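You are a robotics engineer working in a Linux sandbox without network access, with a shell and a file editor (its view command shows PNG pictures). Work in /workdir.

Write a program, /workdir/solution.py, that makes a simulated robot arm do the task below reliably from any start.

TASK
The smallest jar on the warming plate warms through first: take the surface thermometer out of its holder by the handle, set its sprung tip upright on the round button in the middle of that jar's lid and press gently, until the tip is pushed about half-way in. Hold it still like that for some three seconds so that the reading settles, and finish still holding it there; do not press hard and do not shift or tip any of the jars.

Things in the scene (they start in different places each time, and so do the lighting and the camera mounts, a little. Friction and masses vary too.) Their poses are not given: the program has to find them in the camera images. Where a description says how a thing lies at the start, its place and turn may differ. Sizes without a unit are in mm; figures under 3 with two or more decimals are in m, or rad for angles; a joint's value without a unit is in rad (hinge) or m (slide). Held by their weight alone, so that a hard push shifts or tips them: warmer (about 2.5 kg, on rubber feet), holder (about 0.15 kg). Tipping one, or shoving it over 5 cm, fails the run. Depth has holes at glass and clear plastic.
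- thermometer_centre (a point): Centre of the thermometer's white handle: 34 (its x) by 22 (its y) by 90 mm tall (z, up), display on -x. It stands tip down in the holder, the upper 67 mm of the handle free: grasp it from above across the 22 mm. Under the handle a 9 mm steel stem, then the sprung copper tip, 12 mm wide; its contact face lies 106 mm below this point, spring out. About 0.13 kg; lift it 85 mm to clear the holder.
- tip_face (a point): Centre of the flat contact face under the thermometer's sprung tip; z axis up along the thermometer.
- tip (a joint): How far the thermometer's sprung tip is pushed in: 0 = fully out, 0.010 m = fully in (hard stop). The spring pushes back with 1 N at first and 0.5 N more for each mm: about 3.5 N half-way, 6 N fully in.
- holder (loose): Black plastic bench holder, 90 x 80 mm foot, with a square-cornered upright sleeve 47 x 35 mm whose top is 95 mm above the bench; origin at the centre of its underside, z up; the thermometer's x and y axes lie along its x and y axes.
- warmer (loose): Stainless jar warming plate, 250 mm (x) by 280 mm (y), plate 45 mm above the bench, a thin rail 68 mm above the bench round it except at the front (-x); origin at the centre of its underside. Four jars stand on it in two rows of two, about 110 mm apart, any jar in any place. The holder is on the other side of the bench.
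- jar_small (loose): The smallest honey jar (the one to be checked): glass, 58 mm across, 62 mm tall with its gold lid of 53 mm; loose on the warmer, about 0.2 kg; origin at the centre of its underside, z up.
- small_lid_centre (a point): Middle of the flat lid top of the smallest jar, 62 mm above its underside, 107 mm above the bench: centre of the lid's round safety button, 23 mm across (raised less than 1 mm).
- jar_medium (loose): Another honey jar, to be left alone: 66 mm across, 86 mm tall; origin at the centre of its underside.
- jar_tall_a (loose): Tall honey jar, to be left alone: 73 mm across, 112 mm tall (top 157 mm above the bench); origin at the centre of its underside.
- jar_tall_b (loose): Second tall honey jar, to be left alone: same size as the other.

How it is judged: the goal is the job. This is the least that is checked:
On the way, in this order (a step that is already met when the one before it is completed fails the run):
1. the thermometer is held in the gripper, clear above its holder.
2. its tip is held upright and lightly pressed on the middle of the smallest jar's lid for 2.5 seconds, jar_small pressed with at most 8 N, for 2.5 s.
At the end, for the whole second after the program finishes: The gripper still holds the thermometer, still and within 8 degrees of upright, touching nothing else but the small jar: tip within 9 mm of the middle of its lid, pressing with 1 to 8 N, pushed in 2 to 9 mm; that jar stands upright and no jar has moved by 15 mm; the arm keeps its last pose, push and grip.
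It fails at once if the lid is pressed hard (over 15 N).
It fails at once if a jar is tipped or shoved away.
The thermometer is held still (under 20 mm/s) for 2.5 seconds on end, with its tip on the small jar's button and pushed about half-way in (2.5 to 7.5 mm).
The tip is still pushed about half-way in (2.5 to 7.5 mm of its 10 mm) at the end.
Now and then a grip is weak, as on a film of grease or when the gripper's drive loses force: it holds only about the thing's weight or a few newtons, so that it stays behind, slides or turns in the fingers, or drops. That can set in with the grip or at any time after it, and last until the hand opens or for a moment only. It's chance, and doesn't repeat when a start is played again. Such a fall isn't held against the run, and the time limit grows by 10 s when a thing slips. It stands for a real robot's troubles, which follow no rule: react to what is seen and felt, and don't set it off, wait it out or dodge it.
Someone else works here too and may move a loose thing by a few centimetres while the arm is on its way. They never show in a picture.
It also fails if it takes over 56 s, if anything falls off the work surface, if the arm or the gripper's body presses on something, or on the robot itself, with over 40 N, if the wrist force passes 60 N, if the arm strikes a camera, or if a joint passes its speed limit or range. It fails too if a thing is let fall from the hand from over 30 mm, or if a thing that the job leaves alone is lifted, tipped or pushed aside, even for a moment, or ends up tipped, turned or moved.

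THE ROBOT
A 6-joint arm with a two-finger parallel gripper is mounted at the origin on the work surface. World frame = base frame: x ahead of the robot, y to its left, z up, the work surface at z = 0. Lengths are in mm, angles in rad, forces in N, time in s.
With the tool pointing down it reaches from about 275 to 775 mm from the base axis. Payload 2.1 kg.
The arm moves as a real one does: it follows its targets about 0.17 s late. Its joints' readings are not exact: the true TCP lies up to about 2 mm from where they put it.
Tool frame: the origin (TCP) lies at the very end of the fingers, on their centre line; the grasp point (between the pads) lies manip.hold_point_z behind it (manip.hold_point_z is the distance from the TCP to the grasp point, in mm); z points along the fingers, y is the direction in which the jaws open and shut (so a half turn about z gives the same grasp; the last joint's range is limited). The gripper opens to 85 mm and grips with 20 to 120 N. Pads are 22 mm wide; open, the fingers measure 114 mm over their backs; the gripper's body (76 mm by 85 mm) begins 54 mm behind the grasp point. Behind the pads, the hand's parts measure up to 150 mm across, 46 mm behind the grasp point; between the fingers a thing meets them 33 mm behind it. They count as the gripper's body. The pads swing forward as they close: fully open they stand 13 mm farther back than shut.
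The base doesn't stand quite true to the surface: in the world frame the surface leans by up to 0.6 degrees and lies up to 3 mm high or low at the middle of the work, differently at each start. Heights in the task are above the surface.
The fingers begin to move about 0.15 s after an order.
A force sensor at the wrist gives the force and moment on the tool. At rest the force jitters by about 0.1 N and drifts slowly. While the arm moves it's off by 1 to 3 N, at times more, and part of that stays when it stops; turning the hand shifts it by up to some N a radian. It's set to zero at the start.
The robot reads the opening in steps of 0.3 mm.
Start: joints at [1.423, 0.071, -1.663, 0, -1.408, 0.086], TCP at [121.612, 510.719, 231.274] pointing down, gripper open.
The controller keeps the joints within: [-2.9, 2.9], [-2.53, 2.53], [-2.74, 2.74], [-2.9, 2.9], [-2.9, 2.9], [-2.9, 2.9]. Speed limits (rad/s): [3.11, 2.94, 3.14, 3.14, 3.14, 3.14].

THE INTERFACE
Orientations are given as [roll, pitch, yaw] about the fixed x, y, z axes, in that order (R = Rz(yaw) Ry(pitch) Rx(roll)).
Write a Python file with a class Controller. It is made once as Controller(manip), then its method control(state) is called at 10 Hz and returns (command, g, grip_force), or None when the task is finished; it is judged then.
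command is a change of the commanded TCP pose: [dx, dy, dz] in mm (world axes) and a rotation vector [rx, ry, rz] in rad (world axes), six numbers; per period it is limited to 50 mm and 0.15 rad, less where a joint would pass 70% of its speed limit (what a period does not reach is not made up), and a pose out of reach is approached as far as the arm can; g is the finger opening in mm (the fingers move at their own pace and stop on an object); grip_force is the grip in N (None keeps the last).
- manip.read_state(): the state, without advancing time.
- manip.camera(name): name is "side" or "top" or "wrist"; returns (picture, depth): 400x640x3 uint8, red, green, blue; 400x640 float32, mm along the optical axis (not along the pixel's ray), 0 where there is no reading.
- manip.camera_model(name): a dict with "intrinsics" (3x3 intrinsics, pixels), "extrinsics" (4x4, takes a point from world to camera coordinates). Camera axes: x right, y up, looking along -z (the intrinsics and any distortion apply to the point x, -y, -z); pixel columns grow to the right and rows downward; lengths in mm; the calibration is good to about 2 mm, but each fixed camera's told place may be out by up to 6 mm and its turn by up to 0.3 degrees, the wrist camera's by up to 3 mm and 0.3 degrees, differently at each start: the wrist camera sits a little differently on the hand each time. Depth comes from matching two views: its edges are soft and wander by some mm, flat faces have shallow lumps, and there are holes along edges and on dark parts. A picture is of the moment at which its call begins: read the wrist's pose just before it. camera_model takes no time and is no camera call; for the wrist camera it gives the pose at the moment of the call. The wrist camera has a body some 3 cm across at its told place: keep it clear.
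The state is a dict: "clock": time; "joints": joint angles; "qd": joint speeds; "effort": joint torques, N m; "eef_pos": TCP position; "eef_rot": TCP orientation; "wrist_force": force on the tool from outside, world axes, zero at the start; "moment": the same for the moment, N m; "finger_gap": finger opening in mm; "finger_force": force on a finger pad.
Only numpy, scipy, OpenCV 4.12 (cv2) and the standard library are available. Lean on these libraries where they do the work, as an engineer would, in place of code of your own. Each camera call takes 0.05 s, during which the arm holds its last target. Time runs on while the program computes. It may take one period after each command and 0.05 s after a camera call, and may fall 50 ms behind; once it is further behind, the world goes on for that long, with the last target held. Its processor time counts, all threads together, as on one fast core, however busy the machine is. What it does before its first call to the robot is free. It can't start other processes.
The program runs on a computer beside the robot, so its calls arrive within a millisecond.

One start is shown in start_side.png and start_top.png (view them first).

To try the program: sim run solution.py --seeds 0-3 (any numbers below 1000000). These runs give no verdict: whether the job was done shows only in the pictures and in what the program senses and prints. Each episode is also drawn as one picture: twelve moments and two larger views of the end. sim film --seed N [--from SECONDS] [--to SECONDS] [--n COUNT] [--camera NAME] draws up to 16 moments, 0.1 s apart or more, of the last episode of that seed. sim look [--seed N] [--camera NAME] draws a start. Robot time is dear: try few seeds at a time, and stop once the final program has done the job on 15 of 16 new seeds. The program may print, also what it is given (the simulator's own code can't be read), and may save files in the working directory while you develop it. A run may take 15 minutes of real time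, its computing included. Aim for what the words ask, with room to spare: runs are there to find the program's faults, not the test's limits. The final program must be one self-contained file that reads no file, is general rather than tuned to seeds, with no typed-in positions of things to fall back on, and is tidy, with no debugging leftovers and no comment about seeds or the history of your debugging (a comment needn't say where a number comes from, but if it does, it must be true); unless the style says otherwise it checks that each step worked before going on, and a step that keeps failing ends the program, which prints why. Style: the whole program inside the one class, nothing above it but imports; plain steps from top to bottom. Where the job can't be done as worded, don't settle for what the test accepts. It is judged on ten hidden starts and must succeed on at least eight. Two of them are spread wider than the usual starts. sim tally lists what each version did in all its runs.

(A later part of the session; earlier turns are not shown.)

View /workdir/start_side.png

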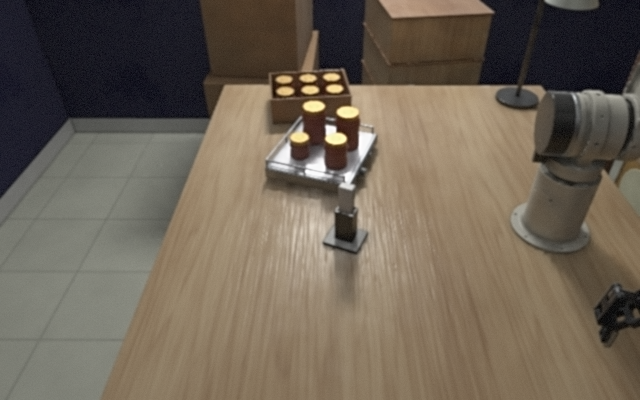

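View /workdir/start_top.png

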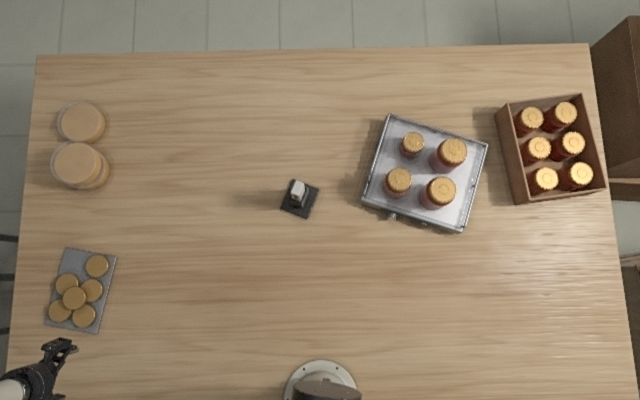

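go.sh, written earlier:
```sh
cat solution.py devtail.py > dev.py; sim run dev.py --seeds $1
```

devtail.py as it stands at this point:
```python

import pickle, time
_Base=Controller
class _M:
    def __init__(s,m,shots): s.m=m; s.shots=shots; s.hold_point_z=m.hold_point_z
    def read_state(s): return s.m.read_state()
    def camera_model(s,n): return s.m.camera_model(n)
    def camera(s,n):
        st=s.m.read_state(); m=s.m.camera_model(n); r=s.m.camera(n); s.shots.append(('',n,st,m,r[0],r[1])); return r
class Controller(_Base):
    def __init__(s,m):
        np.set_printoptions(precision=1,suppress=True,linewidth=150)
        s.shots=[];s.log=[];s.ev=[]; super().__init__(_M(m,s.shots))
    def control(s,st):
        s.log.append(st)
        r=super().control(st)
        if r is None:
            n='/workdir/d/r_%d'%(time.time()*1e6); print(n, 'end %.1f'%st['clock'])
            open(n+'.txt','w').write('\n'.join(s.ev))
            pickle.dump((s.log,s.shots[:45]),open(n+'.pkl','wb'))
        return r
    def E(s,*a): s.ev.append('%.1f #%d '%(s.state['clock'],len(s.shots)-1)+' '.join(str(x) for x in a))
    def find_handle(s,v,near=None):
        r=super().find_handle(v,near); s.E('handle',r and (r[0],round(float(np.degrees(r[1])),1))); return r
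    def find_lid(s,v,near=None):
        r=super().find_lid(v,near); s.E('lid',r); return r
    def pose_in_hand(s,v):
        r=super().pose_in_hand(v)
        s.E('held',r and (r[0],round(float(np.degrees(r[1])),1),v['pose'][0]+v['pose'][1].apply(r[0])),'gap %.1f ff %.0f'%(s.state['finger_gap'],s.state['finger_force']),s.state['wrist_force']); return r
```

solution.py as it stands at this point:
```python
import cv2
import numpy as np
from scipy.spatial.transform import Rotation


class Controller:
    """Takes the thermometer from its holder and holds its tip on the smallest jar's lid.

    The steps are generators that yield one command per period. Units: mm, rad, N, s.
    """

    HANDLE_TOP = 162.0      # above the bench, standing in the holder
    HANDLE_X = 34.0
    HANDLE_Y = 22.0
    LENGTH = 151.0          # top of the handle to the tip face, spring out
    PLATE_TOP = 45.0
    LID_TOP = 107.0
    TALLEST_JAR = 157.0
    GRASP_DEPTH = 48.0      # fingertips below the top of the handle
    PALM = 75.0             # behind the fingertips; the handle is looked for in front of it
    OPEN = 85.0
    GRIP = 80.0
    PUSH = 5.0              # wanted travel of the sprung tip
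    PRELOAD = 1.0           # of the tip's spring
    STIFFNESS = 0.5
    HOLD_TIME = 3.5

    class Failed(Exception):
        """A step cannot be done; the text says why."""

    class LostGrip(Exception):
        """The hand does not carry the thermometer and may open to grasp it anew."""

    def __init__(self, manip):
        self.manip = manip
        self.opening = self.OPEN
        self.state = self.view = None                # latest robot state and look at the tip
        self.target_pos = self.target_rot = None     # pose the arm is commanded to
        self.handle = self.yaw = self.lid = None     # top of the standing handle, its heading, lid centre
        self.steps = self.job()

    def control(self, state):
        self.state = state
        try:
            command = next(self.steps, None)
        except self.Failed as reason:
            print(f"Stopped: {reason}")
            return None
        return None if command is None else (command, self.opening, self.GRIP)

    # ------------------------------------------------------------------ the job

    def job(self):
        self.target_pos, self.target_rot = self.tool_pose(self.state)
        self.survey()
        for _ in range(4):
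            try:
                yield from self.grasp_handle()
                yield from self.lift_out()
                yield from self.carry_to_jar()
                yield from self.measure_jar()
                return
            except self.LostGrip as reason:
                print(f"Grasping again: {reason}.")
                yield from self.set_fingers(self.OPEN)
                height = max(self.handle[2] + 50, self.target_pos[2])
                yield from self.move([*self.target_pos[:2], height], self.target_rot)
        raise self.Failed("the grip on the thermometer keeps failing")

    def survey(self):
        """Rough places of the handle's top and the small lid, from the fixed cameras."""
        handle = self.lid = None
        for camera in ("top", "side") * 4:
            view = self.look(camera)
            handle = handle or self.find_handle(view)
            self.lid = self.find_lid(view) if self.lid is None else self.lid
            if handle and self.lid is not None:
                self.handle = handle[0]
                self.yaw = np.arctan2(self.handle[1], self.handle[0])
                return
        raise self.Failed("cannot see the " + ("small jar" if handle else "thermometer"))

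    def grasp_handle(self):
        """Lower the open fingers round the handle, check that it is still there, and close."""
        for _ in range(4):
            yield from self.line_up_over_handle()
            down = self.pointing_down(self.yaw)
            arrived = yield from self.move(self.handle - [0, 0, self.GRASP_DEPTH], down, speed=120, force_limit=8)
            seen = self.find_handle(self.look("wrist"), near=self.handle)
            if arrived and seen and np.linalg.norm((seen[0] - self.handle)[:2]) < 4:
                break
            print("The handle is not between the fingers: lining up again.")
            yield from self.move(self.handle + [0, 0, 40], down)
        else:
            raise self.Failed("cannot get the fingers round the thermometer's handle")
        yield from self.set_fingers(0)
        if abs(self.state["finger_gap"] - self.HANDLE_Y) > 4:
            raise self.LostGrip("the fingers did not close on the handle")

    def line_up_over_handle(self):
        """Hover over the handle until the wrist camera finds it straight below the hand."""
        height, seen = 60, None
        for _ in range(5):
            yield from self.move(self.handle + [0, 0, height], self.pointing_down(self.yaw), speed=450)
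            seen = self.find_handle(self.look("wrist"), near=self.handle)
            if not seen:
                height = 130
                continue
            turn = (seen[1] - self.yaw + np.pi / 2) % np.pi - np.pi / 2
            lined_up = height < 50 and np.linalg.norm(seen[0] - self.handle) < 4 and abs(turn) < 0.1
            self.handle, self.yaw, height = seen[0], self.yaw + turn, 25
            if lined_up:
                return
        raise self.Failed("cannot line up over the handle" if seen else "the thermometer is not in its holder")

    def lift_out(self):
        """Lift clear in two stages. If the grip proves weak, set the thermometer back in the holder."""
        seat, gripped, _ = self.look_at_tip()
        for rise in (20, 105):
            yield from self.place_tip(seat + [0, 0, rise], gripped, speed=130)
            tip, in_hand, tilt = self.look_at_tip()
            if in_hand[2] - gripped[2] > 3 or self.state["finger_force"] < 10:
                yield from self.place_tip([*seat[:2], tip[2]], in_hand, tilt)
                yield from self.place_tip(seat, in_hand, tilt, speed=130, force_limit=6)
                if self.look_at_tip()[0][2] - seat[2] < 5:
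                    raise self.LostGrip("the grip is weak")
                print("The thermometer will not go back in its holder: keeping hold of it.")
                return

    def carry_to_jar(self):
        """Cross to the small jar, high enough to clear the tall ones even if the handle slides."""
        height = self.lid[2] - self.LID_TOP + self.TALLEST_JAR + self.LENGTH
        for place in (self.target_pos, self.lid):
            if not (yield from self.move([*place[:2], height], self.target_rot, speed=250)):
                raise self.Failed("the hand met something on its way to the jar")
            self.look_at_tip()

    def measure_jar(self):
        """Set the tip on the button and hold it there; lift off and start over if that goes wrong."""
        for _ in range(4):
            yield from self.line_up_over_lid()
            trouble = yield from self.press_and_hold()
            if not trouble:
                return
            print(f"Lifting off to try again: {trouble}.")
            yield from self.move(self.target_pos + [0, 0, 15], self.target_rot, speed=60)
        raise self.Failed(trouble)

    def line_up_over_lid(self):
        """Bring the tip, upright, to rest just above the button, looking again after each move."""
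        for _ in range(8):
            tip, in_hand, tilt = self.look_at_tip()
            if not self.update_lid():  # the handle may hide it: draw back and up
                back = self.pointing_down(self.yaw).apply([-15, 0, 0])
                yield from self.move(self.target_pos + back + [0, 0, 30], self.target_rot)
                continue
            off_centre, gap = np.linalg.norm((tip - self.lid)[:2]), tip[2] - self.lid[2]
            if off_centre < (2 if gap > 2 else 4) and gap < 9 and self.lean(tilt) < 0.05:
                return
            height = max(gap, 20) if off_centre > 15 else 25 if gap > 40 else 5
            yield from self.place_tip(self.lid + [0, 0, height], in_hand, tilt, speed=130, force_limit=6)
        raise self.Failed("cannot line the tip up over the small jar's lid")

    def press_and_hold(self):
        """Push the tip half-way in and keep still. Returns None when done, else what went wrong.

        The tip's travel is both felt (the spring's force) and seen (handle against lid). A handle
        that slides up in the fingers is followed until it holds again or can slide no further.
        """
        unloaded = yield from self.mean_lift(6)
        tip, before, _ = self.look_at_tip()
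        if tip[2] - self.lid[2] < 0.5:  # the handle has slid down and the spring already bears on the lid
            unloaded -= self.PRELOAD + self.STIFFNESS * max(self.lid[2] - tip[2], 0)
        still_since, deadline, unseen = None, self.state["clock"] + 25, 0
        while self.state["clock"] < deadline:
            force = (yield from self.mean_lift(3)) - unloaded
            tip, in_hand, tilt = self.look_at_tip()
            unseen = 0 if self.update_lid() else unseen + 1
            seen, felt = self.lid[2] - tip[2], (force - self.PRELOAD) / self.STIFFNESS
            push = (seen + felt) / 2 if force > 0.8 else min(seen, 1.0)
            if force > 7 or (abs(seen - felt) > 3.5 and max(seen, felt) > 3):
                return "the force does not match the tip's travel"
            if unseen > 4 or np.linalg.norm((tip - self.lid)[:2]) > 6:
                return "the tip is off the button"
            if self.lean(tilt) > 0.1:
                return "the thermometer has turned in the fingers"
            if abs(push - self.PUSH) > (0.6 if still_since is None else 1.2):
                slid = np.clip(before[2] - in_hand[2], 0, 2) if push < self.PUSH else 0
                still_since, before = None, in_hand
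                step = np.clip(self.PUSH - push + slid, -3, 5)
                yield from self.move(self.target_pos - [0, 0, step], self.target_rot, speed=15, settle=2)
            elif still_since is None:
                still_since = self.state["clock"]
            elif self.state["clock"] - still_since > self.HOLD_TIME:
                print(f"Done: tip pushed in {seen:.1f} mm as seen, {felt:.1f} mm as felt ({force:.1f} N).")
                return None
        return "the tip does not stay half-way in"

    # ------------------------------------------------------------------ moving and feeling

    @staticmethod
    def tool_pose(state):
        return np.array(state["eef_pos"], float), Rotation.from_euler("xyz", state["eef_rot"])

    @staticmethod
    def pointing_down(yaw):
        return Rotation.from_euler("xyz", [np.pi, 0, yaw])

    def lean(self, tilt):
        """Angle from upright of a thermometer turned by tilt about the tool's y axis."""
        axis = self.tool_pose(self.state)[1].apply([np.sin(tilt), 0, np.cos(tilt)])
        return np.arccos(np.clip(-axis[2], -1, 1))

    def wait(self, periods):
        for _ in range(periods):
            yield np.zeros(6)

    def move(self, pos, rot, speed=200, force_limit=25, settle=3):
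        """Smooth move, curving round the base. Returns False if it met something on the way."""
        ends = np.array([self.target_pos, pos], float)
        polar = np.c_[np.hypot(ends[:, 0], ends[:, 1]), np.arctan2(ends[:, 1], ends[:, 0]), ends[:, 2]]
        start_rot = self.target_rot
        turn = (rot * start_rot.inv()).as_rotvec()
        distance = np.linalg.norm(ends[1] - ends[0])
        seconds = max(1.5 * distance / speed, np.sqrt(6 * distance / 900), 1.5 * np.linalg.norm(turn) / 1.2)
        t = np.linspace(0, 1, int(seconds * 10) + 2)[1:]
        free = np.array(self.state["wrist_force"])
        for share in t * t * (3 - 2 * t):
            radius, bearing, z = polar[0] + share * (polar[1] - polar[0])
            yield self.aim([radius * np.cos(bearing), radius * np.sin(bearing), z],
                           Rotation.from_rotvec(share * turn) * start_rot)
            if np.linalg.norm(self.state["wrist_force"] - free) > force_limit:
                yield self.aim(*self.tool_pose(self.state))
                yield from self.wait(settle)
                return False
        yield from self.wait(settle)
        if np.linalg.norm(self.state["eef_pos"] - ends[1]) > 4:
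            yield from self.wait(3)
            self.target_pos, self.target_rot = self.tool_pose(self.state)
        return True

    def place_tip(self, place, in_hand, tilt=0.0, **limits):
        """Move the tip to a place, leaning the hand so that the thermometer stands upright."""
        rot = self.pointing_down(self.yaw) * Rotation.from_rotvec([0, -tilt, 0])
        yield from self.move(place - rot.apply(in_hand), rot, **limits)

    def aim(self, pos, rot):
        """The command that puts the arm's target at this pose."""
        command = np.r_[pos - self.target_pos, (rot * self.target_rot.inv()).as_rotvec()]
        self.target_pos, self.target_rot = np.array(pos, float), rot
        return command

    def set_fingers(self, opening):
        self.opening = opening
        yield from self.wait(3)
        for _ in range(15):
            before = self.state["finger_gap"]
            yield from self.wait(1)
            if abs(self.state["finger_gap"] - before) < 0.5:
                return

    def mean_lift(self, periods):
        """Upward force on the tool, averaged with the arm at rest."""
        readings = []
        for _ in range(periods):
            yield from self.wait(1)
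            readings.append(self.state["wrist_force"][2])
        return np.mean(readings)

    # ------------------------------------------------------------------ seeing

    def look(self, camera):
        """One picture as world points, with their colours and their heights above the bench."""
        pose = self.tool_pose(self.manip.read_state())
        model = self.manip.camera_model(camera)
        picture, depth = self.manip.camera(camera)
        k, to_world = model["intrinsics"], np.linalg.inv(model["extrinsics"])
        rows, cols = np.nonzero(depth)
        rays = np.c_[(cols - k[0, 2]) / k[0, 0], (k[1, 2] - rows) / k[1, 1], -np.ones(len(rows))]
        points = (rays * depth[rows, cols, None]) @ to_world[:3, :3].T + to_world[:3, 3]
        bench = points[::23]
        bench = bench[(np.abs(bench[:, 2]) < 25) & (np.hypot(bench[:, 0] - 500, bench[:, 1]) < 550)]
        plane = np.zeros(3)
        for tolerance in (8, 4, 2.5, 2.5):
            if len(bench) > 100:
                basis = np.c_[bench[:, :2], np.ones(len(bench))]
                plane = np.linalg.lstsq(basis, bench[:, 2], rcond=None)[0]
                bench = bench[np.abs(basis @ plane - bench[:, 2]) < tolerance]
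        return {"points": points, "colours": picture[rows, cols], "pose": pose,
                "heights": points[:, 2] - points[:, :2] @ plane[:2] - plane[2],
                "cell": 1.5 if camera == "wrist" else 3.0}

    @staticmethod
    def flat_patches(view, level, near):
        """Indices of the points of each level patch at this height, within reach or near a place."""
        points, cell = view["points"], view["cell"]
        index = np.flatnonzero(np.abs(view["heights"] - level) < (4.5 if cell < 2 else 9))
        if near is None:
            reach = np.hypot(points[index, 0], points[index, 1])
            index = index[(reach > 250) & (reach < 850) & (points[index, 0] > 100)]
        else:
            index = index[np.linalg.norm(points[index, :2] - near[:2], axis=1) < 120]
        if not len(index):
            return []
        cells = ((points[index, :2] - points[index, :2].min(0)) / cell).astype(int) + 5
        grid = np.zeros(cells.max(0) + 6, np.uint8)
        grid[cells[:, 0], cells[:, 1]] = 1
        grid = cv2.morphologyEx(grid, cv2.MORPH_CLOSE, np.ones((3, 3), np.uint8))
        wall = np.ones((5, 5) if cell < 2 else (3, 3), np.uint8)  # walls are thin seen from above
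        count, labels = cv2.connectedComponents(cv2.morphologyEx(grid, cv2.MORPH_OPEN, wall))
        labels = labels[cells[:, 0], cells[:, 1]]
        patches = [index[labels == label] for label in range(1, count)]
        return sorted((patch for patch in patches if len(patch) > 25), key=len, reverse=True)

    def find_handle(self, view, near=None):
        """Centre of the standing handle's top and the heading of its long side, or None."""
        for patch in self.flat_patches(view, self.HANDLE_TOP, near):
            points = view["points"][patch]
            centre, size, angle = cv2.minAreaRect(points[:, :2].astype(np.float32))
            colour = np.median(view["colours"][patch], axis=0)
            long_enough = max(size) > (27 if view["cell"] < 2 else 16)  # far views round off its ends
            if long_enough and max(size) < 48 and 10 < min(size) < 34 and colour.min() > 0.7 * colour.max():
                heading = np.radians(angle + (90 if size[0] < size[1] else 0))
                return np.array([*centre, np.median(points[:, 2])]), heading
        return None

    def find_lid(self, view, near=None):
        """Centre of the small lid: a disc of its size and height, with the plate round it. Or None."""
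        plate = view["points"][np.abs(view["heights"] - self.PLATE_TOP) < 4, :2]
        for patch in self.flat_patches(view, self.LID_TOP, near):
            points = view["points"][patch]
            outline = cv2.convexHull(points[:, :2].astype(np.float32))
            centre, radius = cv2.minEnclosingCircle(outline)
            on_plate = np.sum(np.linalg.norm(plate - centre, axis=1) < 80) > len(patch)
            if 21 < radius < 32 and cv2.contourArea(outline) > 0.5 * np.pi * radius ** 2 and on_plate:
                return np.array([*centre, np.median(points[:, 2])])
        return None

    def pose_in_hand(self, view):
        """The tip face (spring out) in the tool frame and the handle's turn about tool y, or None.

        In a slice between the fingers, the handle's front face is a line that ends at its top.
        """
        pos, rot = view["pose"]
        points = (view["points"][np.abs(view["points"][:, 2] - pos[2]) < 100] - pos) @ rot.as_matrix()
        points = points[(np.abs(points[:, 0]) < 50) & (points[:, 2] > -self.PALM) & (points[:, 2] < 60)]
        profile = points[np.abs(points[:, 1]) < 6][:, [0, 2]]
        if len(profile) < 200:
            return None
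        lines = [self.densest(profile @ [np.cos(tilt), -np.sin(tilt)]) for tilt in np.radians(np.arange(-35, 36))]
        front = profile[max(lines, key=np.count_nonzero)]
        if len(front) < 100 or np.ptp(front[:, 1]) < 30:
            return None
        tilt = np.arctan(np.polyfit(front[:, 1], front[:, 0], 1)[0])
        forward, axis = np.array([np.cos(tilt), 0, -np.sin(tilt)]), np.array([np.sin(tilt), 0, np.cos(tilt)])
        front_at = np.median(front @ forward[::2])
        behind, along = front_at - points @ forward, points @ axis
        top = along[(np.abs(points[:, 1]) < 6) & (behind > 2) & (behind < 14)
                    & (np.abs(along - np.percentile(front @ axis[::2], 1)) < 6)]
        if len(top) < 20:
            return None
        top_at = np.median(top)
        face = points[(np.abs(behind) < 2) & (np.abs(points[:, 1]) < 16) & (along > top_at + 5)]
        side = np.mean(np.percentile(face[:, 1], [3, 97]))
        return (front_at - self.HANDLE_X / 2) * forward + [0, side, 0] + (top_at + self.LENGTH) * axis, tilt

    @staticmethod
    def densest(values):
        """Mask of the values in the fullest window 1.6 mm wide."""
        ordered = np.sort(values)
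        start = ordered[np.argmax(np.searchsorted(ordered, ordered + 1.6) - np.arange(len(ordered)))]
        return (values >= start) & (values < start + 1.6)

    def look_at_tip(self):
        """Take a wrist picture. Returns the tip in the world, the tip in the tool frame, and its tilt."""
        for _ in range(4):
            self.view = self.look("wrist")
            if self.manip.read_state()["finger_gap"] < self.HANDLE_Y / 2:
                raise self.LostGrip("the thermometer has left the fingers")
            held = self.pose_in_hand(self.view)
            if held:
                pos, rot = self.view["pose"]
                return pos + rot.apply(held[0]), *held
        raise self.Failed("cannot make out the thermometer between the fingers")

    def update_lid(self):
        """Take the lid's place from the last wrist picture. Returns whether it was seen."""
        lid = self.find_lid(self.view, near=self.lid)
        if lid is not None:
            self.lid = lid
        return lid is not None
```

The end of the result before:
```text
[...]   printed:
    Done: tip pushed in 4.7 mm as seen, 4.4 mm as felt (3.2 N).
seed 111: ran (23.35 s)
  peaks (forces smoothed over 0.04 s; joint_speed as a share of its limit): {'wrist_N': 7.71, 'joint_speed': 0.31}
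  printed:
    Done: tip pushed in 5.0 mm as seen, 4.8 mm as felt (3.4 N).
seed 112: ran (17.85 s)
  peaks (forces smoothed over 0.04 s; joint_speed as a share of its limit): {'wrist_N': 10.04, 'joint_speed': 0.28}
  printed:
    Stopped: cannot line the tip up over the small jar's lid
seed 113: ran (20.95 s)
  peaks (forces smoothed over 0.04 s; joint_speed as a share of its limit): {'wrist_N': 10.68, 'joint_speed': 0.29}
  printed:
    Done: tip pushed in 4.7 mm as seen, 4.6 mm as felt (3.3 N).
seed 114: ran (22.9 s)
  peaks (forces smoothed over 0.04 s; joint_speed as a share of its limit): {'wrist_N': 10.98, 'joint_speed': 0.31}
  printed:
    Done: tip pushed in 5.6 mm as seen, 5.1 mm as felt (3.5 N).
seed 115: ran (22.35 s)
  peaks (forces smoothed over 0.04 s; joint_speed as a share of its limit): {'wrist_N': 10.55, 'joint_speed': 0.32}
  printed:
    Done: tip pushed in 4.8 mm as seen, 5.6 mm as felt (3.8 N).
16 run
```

```bash
cd /workdir; ls pics | grep _112; cp pics/film_*_112.png d/f112.png; sed -i 's/s.shots\[:45\]/s.shots[:30]/' devtail.py; bash go.sh 112; sed 's/array//g' d/r_*.txt
```

View /workdir/d/f112.png

```text
film_45_112.png
seed 112: ran (17.85 s)
  peaks (forces smoothed over 0.04 s; joint_speed as a share of its limit): {'wrist_N': 10.04, 'joint_speed': 0.28}
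  printed:
    Stopped: cannot line the tip up over the small jar's lid
    /workdir/d/r_1799216217791019 end 16.6
seed 112 drawn, picture: /workdir/pics/film_46_112.png
1 run
0.0 #0 handle (([ 569.4, -231.1,  160.3]), 146.3)
0.0 #0 lid [528.4  85.2 104.4]
3.2 #1 handle (([ 567.2, -240.1,  160.7]), 143.9)
4.1 #2 handle (([ 566.5, -240. ,  160.8]), 143.6)
5.5 #3 handle (([ 565.1, -239.2,  160.8]), 144.0)
6.2 #4 held (([  4.3,   1.9, 103. ]), 0.7, ([ 567.6, -241.4,   10. ])) gap 21.1 ff 79 [ 0.2  1.3 10.1]
7.0 #5 held (([  3.9,   1.9, 103.1]), 0.6, ([ 565.7, -238.6,   29.8])) gap 21.1 ff 78 [ 0.4 -0.6 -1.2]
8.3 #6 held (([  4.1,   2.2, 103. ]), 0.7, ([ 565.6, -238.7,  114.5])) gap 21.1 ff 78 [-0.2 -0.5 -1.6]
9.4 #7 held (([  3.4,   2.2, 103. ]), 0.3, ([ 565. , -238.4,  201.9])) gap 21.1 ff 78 [-0.1 -0.3 -1.2]
11.8 #8 held (([  4.1,   2.3, 103. ]), 0.7, ([529.1,  83.1, 202.3])) gap 21.1 ff 78 [ 0.1 -0.6 -1.1]
11.8 #9 held (([  3.9,   2.2, 103. ]), 0.6, ([528.9,  83.3, 202.3])) gap 21.1 ff 78 [ 0.1 -0.6 -1.1]
11.8 #9 lid [526.   77.2 103.6]
13.1 #10 held (([  3.9,   2.3, 103.1]), 0.6, ([524.7,  79.9, 129.1])) gap 21.1 ff 78 [ 0.2 -0.3 -1.1]
13.1 #10 lid [525.6  77.1 103.7]
13.8 #11 held (([  4.1,   2.2, 103.1]), 0.7, ([524.3,  79.8, 109. ])) gap 21.1 ff 78 [ 0.  -0.6 -0.8]
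13.8 #11 lid [525.7  76.4 103.8]
14.3 #12 held (([  3.9,   2.2, 103. ]), 0.6, ([524.1,  79.2, 108.6])) gap 21.1 ff 78 [ 0.5 -0.3 -0.6]
14.3 #12 lid [526.1  77.1 103.7]
14.8 #13 held (([  3.9,   2.2, 103. ]), 0.6, ([524.3,  79.8, 108.7])) gap 21.1 ff 78 [ 0.1 -0.8 -0.5]
14.8 #13 lid [526.4  76.5 103.7]
15.2 #14 held (([  4. ,   2.2, 103. ]), 0.6, ([524.8,  79.6, 108.8])) gap 21.1 ff 78 [ 0.3 -0.5 -0.8]
15.2 #14 lid [525.7  76.9 103.8]
15.7 #15 held (([  3.9,   2.2, 103. ]), 0.6, ([524.5,  79.3, 108.8])) gap 21.1 ff 78 [ 0.2 -0.7 -0.7]
15.7 #15 lid [526.1  76.5 103.8]
16.1 #16 held (([  4. ,   2.3, 103. ]), 0.6, ([524.4,  79.4, 108.9])) gap 21.1 ff 78 [ 0.3 -0.2 -0.7]
16.1 #16 lid [525.6  76.4 103.8]
```

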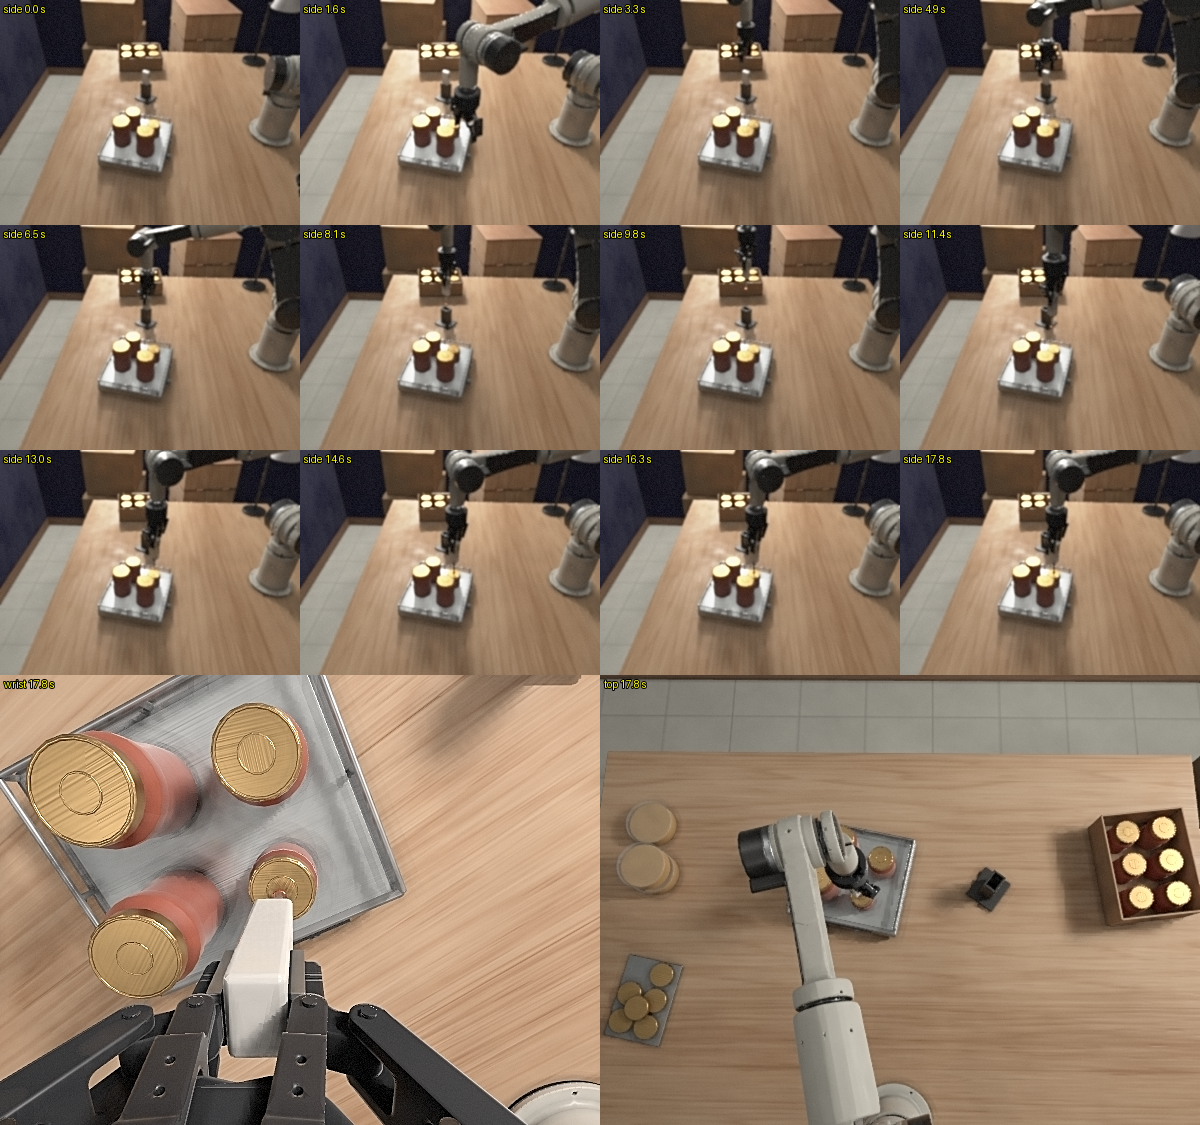

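```bash
cd /workdir; python3 - <<'E'
s=open('solution.py').read()
def rep(a,b):
    global s
    assert s.count(a)==1,a
    s=s.replace(a,b)
rep("        distance = np.linalg.norm(ends[1] - ends[0])\n","        distance = np.linalg.norm((polar[1] - polar[0]) * [1, polar[:, 0].max(), 1])\n")
rep("""ends[1]) > 4:
""","""ends[1]) > 1.5:  # the arm fell short: go on from where it is
""")
rep("""        for _ in range(8):
            tip, in_hand""","""        for tolerance in (2, 2, 2, 2, 3, 3, 4, 4):
            tip, in_hand""")
rep("off_centre < (2 if gap > 2 else 4)","off_centre < (tolerance if gap > 2 else 4)")
open('solution.py','w').write(s)
E
rm d/r_*; bash go.sh 112; sed 's/array//g' d/r_*.txt | head -18; sim run solution.py --seeds 200-215 | grep -v drawn
```

```text
seed 112: ran (23.15 s)
  peaks (forces smoothed over 0.04 s; joint_speed as a share of its limit): {'wrist_N': 7.65, 'joint_speed': 0.23}
  printed:
    Done: tip pushed in 5.0 mm as seen, 5.2 mm as felt (3.6 N).
    /workdir/d/r_1799216276300232 end 21.8
seed 112 drawn, picture: /workdir/pics/film_47_112.png
1 run
0.0 #0 handle (([ 569.4, -231.1,  160.3]), 146.3)
0.0 #0 lid [528.4  85.2 104.4]
4.0 #1 handle (([ 566.9, -240.2,  160.8]), 143.9)
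4.8 #2 handle (([ 566.5, -240.2,  160.8]), 143.9)
6.2 #3 handle (([ 565.7, -239.6,  160.9]), 143.3)
6.9 #4 held (([  1.5,   1.8, 102.9]), 0.7, ([ 566.7, -242.6,   10. ])) gap 21.1 ff 78 [-0.3  1.3  8. ]
7.7 #5 held (([  1.2,   1.7, 102.9]), 0.6, ([ 566.5, -242.3,   29.7])) gap 21.1 ff 78 [ 0.  -0.5 -1.5]
9.0 #6 held (([  1.2,   2. , 102.9]), 0.6, ([ 566.2, -242.6,  114.5])) gap 21.1 ff 78 [ 0.1 -0.3 -1. ]
10.2 #7 held (([  1.3,   2. , 102.9]), 0.6, ([ 566.3, -242.6,  202.1])) gap 21.1 ff 78 [ 0.4  0.1 -1.6]
12.7 #8 held (([  1.2,   2. , 102.9]), 0.7, ([528.4,  82.3, 202.5])) gap 21.1 ff 78 [ 0.1 -1.  -1. ]
12.7 #9 held (([  1.4,   2.1, 102.9]), 0.7, ([528.5,  82.2, 202.4])) gap 21.1 ff 78 [ 0.1 -1.  -1. ]
12.7 #9 lid [526.   77.5 103.6]
14.0 #10 held (([  1.2,   2. , 102.9]), 0.6, ([526. ,  77.7, 129.1])) gap 21.1 ff 78 [-0.  -0.7 -0.8]
14.0 #10 lid [526.2  76.6 103.7]
14.8 #11 held (([  1.2,   1.9, 102.9]), 0.6, ([526.2,  76.9, 108.9])) gap 21.1 ff 78 [-0.1 -0.7 -0.8]
14.8 #11 lid [525.7  77.  103.8]
15.4 #12 held (([  1.2,   2.1, 102.9]), 0.6, ([526.2,  76.6, 108.7])) gap 21.1 ff 78 [ 0.2 -0.5 -0.9]
15.8 #13 held (([  1.2,   2. , 102.9]), 0.6, ([526.2,  76.7, 108.7])) gap 21.1 ff 78 [ 0.2 -0.3 -1.1]
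seed 200: ran (24.1 s)
  peaks (forces smoothed over 0.04 s; joint_speed as a share of its limit): {'wrist_N': 8.48, 'joint_speed': 0.23}
  printed:
    Done: tip pushed in 5.5 mm as seen, 4.8 mm as felt (3.4 N).
seed 201: ran (24.15 s)
  peaks (forces smoothed over 0.04 s; joint_speed as a share of its limit): {'wrist_N': 9.84, 'joint_speed': 0.32}
  printed:
    Done: tip pushed in 4.5 mm as seen, 4.7 mm as felt (3.3 N).
seed 202: ran (23.25 s)
  peaks (forces smoothed over 0.04 s; joint_speed as a share of its limit): {'wrist_N': 8.34, 'joint_speed': 0.35}
  printed:
    Done: tip pushed in 4.7 mm as seen, 5.0 mm as felt (3.5 N).
seed 203: ran (22.95 s)
  peaks (forces smoothed over 0.04 s; joint_speed as a share of its limit): {'wrist_N': 9.49, 'joint_speed': 0.24}
  printed:
    Done: tip pushed in 4.6 mm as seen, 4.6 mm as felt (3.3 N).
seed 204: ran (24.7 s)
  peaks (forces smoothed over 0.04 s; joint_speed as a share of its limit): {'wrist_N': 8.82, 'joint_speed': 0.22}
  printed:
    Done: tip pushed in 5.3 mm as seen, 5.3 mm as felt (3.6 N).
seed 205: ran (24.0 s)
  peaks (forces smoothed over 0.04 s; joint_speed as a share of its limit): {'wrist_N': 10.02, 'joint_speed': 0.23}
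  printed:
    Done: tip pushed in 5.5 mm as seen, 4.5 mm as felt (3.3 N).
seed 206: ran (24.75 s)
  peaks (forces smoothed over 0.04 s; joint_speed as a share of its limit): {'wrist_N': 9.82, 'joint_speed': 0.33}
  printed:
    Done: tip pushed in 4.7 mm as seen, 4.9 mm as felt (3.4 N).
seed 207: ran (24.25 s)
  peaks (forces smoothed over 0.04 s; joint_speed as a share of its limit): {'wrist_N': 6.55, 'joint_speed': 0.22}
  printed:
    Done: tip pushed in 5.8 mm as seen, 5.3 mm as felt (3.7 N).
seed 208: ran (23.55 s)
  peaks (forces smoothed over 0.04 s; joint_speed as a share of its limit): {'wrist_N': 8.12, 'joint_speed': 0.31}
  printed:
    Done: tip pushed in 4.7 mm as seen, 4.6 mm as felt (3.3 N).
seed 209: ran (21.55 s)
  peaks (forces smoothed over 0.04 s; joint_speed as a share of its limit): {'wrist_N': 9.48, 'joint_speed': 0.23}
  printed:
    Done: tip pushed in 4.9 mm as seen, 4.5 mm as felt (3.3 N).
seed 210: ran (23.05 s)
  peaks (forces smoothed over 0.04 s; joint_speed as a share of its limit): {'wrist_N': 9.15, 'joint_speed': 0.25}
  printed:
    Done: tip pushed in 4.8 mm as seen, 5.7 mm as felt (3.8 N).
seed 211: ran (30.75 s)
  peaks (forces smoothed over 0.04 s; joint_speed as a share of its limit): {'wrist_N': 9.2, 'joint_speed': 0.29}
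  printed:
    Grasping again: the grip is weak.
    Done: tip pushed in 4.5 mm as seen, 4.3 mm as felt (3.1 N).
seed 212: ran (22.8 s)
  peaks (forces smoothed over 0.04 s; joint_speed as a share of its limit): {'wrist_N': 9.88, 'joint_speed': 0.26}
  printed:
    Done: tip pushed in 5.5 mm as seen, 5.1 mm as felt (3.5 N).
seed 213: ran (22.65 s)
  peaks (forces smoothed over 0.04 s; joint_speed as a share of its limit): {'wrist_N': 10.01, 'joint_speed': 0.33}
  printed:
    Done: tip pushed in 4.7 mm as seen, 4.8 mm as felt (3.4 N).
seed 214: ran (24.85 s)
  peaks (forces smoothed over 0.04 s; joint_speed as a share of its limit): {'wrist_N': 9.46, 'joint_speed': 0.21}
  printed:
    Done: tip pushed in 4.7 mm as seen, 4.9 mm as felt (3.5 N).
seed 215: ran (22.05 s)
  peaks (forces smoothed over 0.04 s; joint_speed as a share of its limit): {'wrist_N': 12.14, 'joint_speed': 0.27}
  printed:
    Done: tip pushed in 4.9 mm as seen, 5.4 mm as felt (3.7 N).
16 run
```

```bash
cd /workdir; python3 -c "
import cv2,glob,numpy as np
W=[];T=[]
for s in range(200,216):
    im=cv2.imread(glob.glob('pics/film_*_%d.png'%s)[0])
    W.append(cv2.resize(im[800:1000,180:380],None,fx=1.6,fy=1.6)); T.append(cv2.resize(im[720:1020,700:1120],(420,300)))
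g=lambda L:np.vstack([np.hstack(L[i:i+4]) for i in range(0,16,4)])
cv2.imwrite('d/a.png',g(W));cv2.imwrite('d/b.png',g(T))"; sim tally; rm -f dev*.py f_*.py f[ABD]*.py t.py t2.py cap.py ex.py prof.py off.py u.py go.sh; ls
```

View /workdir/d/a.png

View /workdir/d/b.png

```text
versions 1-3: 4 runs
version 4, dev.py: 18 runs, on seeds 1-18; peak wrist force 11 N, highest fall 0 mm, largest shift of a thing to be left alone 0 mm
version 5, dev.py: 1 runs, on seeds 19; peak wrist force 8 N, highest fall 0 mm, largest shift of a thing to be left alone 0 mm
version 6, dev.py: 1 runs, on seeds 19; peak wrist force 8 N, highest fall 0 mm, largest shift of a thing to be left alone 0 mm
version 7, dev.py: 1 runs, on seeds 19; peak wrist force 8 N, highest fall 0 mm, largest shift of a thing to be left alone 0 mm
version 8, dev_fA.py: 1 runs, on seeds 20; peak wrist force 10 N, highest fall 0 mm, largest shift of a thing to be left alone 0 mm
version 9, dev_fB15.py: 1 runs, on seeds 21; peak wrist force 6 N, highest fall 0 mm, largest shift of a thing to be left alone 0 mm
version 10, dev_fB-15.py: 1 runs, on seeds 22; peak wrist force 6 N, highest fall 0 mm, largest shift of a thing to be left alone 0 mm
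version 11, dev_fD.py: 1 runs, on seeds 23; peak wrist force 10 N, highest fall 185 mm, largest shift of a thing to be left alone 0 mm
version 12, solution.py: 16 runs, on seeds 100-115; peak wrist force 11 N, highest fall 0 mm, largest shift of a thing to be left alone 0 mm
version 13, dev.py: 1 runs, on seeds 112; peak wrist force 10 N, highest fall 0 mm, largest shift of a thing to be left alone 0 mm
version 14, dev.py: 1 runs, on seeds 112; peak wrist force 8 N, highest fall 0 mm, largest shift of a thing to be left alone 0 mm
version 15, solution.py as it stands: 16 runs, on seeds 200-215; peak wrist force 12 N, highest fall 0 mm, largest shift of a thing to be left alone 0 mm
d
pics
solution.py
start_side.png
start_top.png
```

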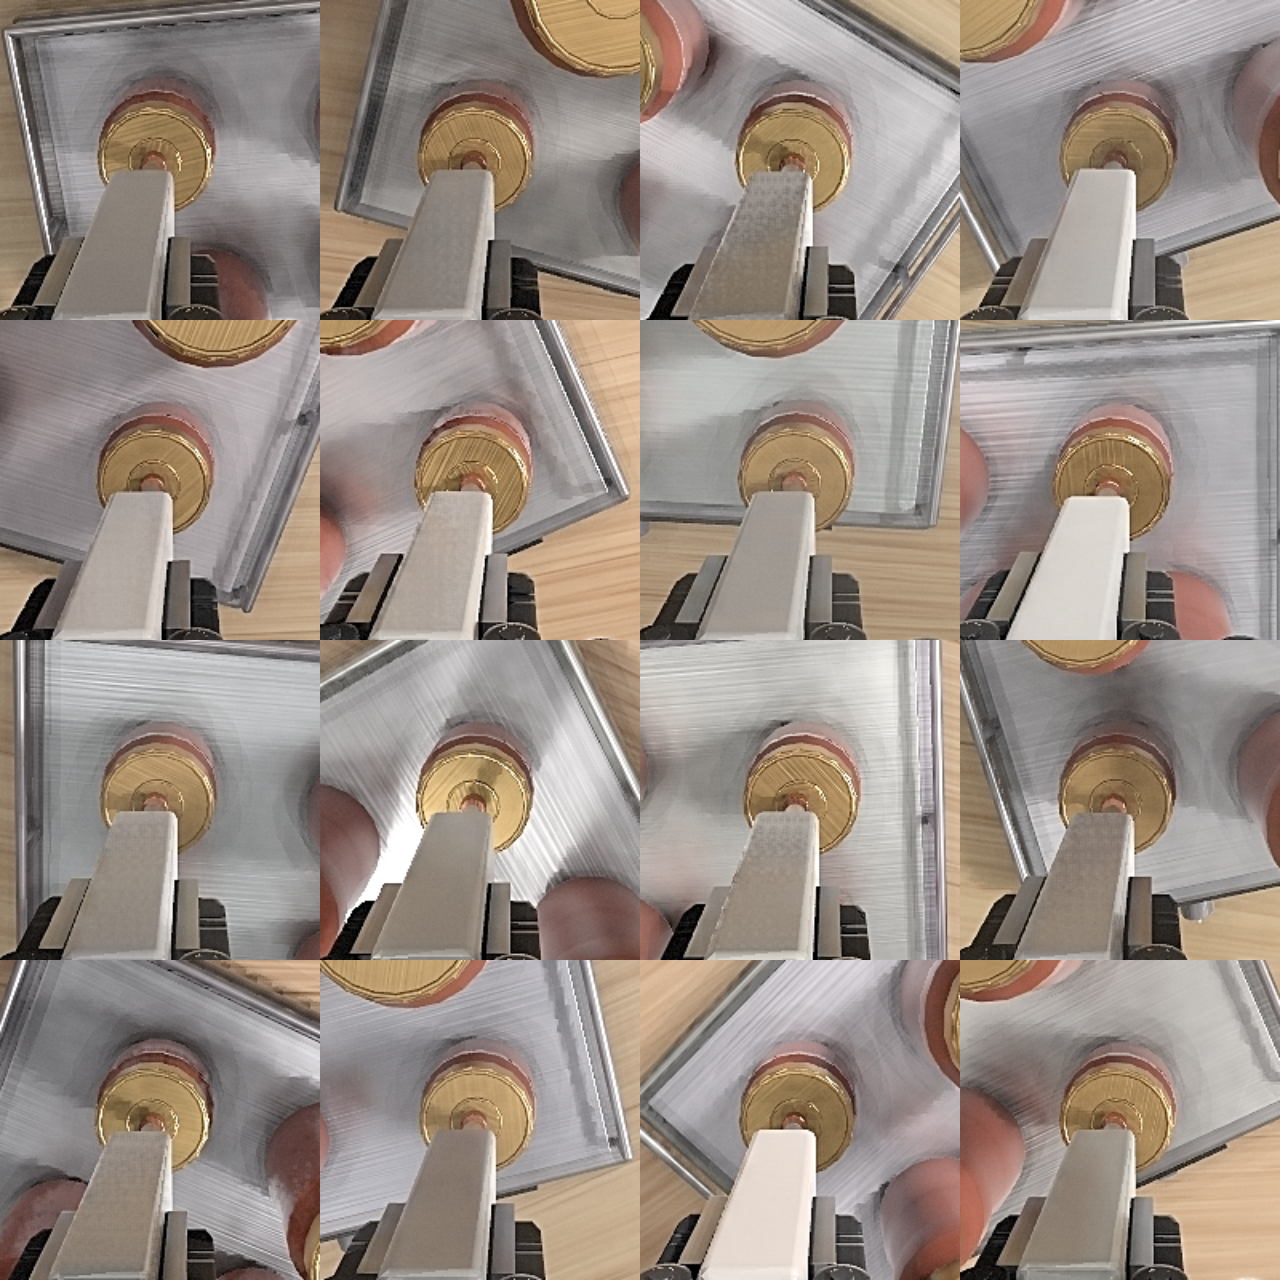

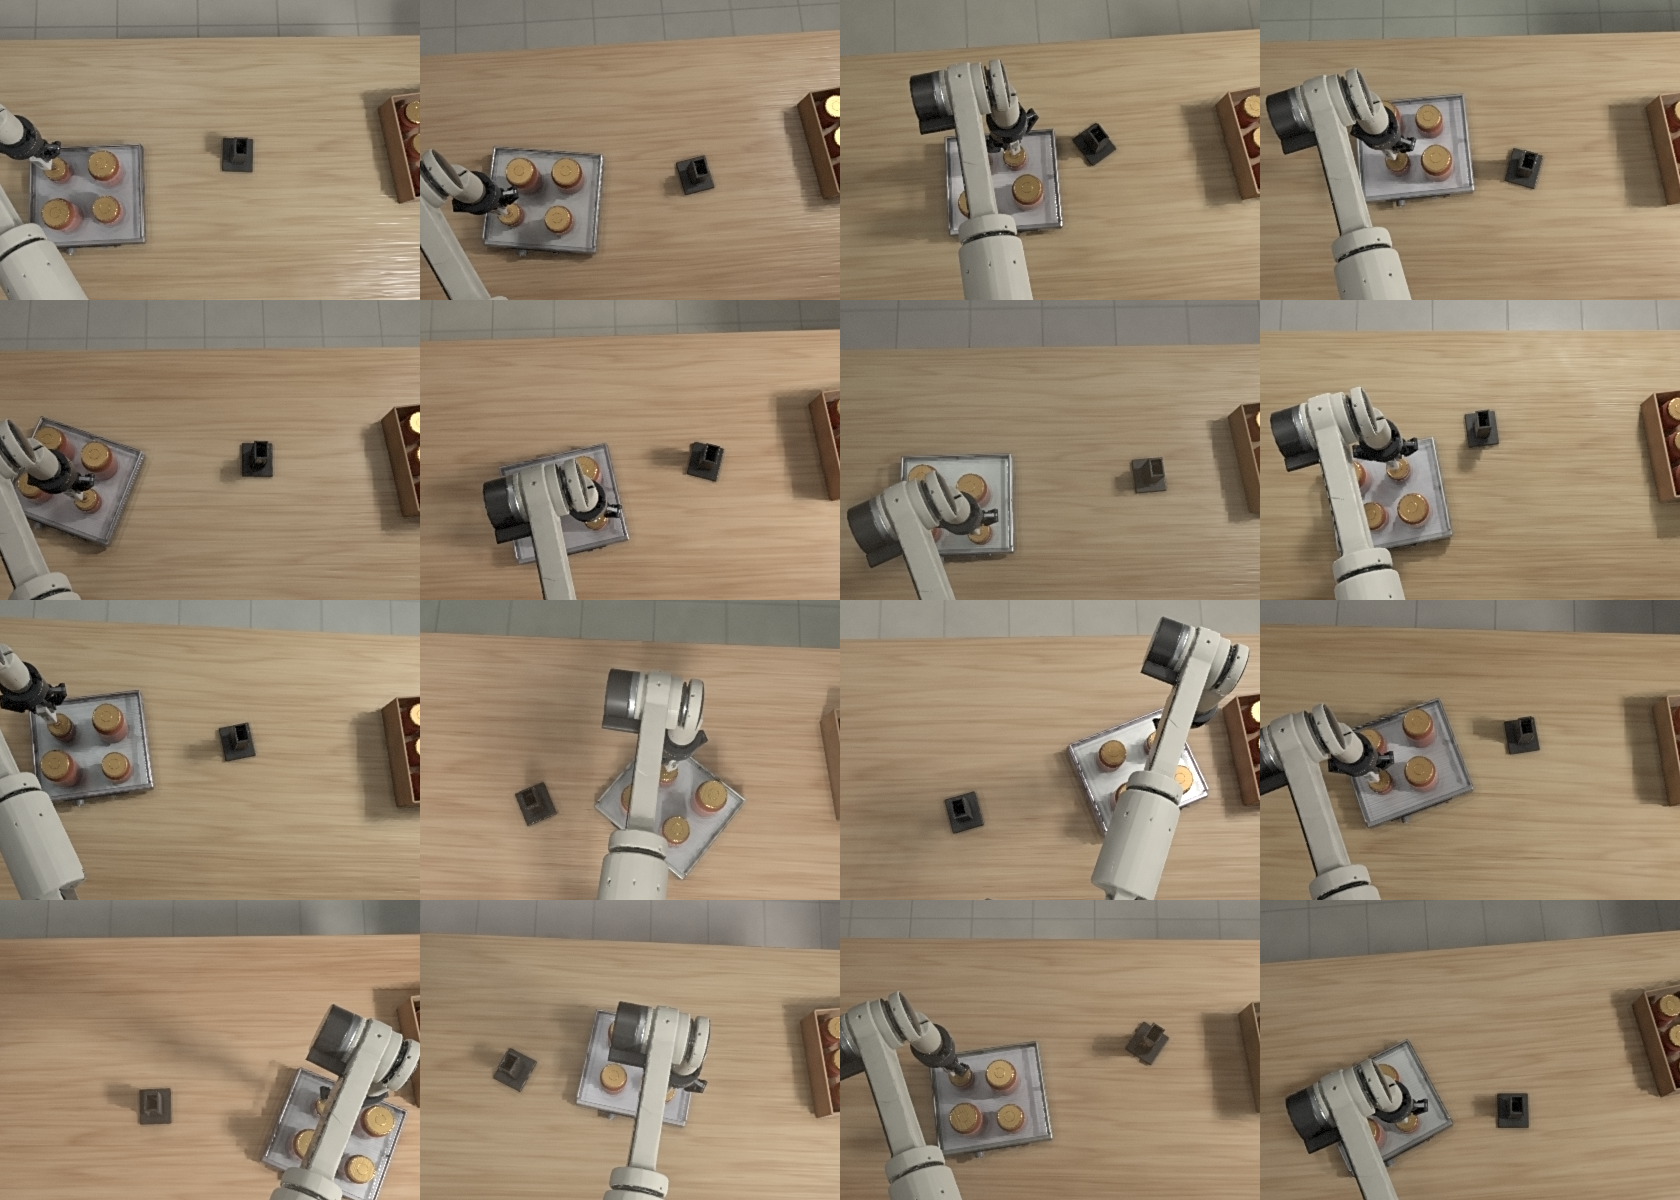

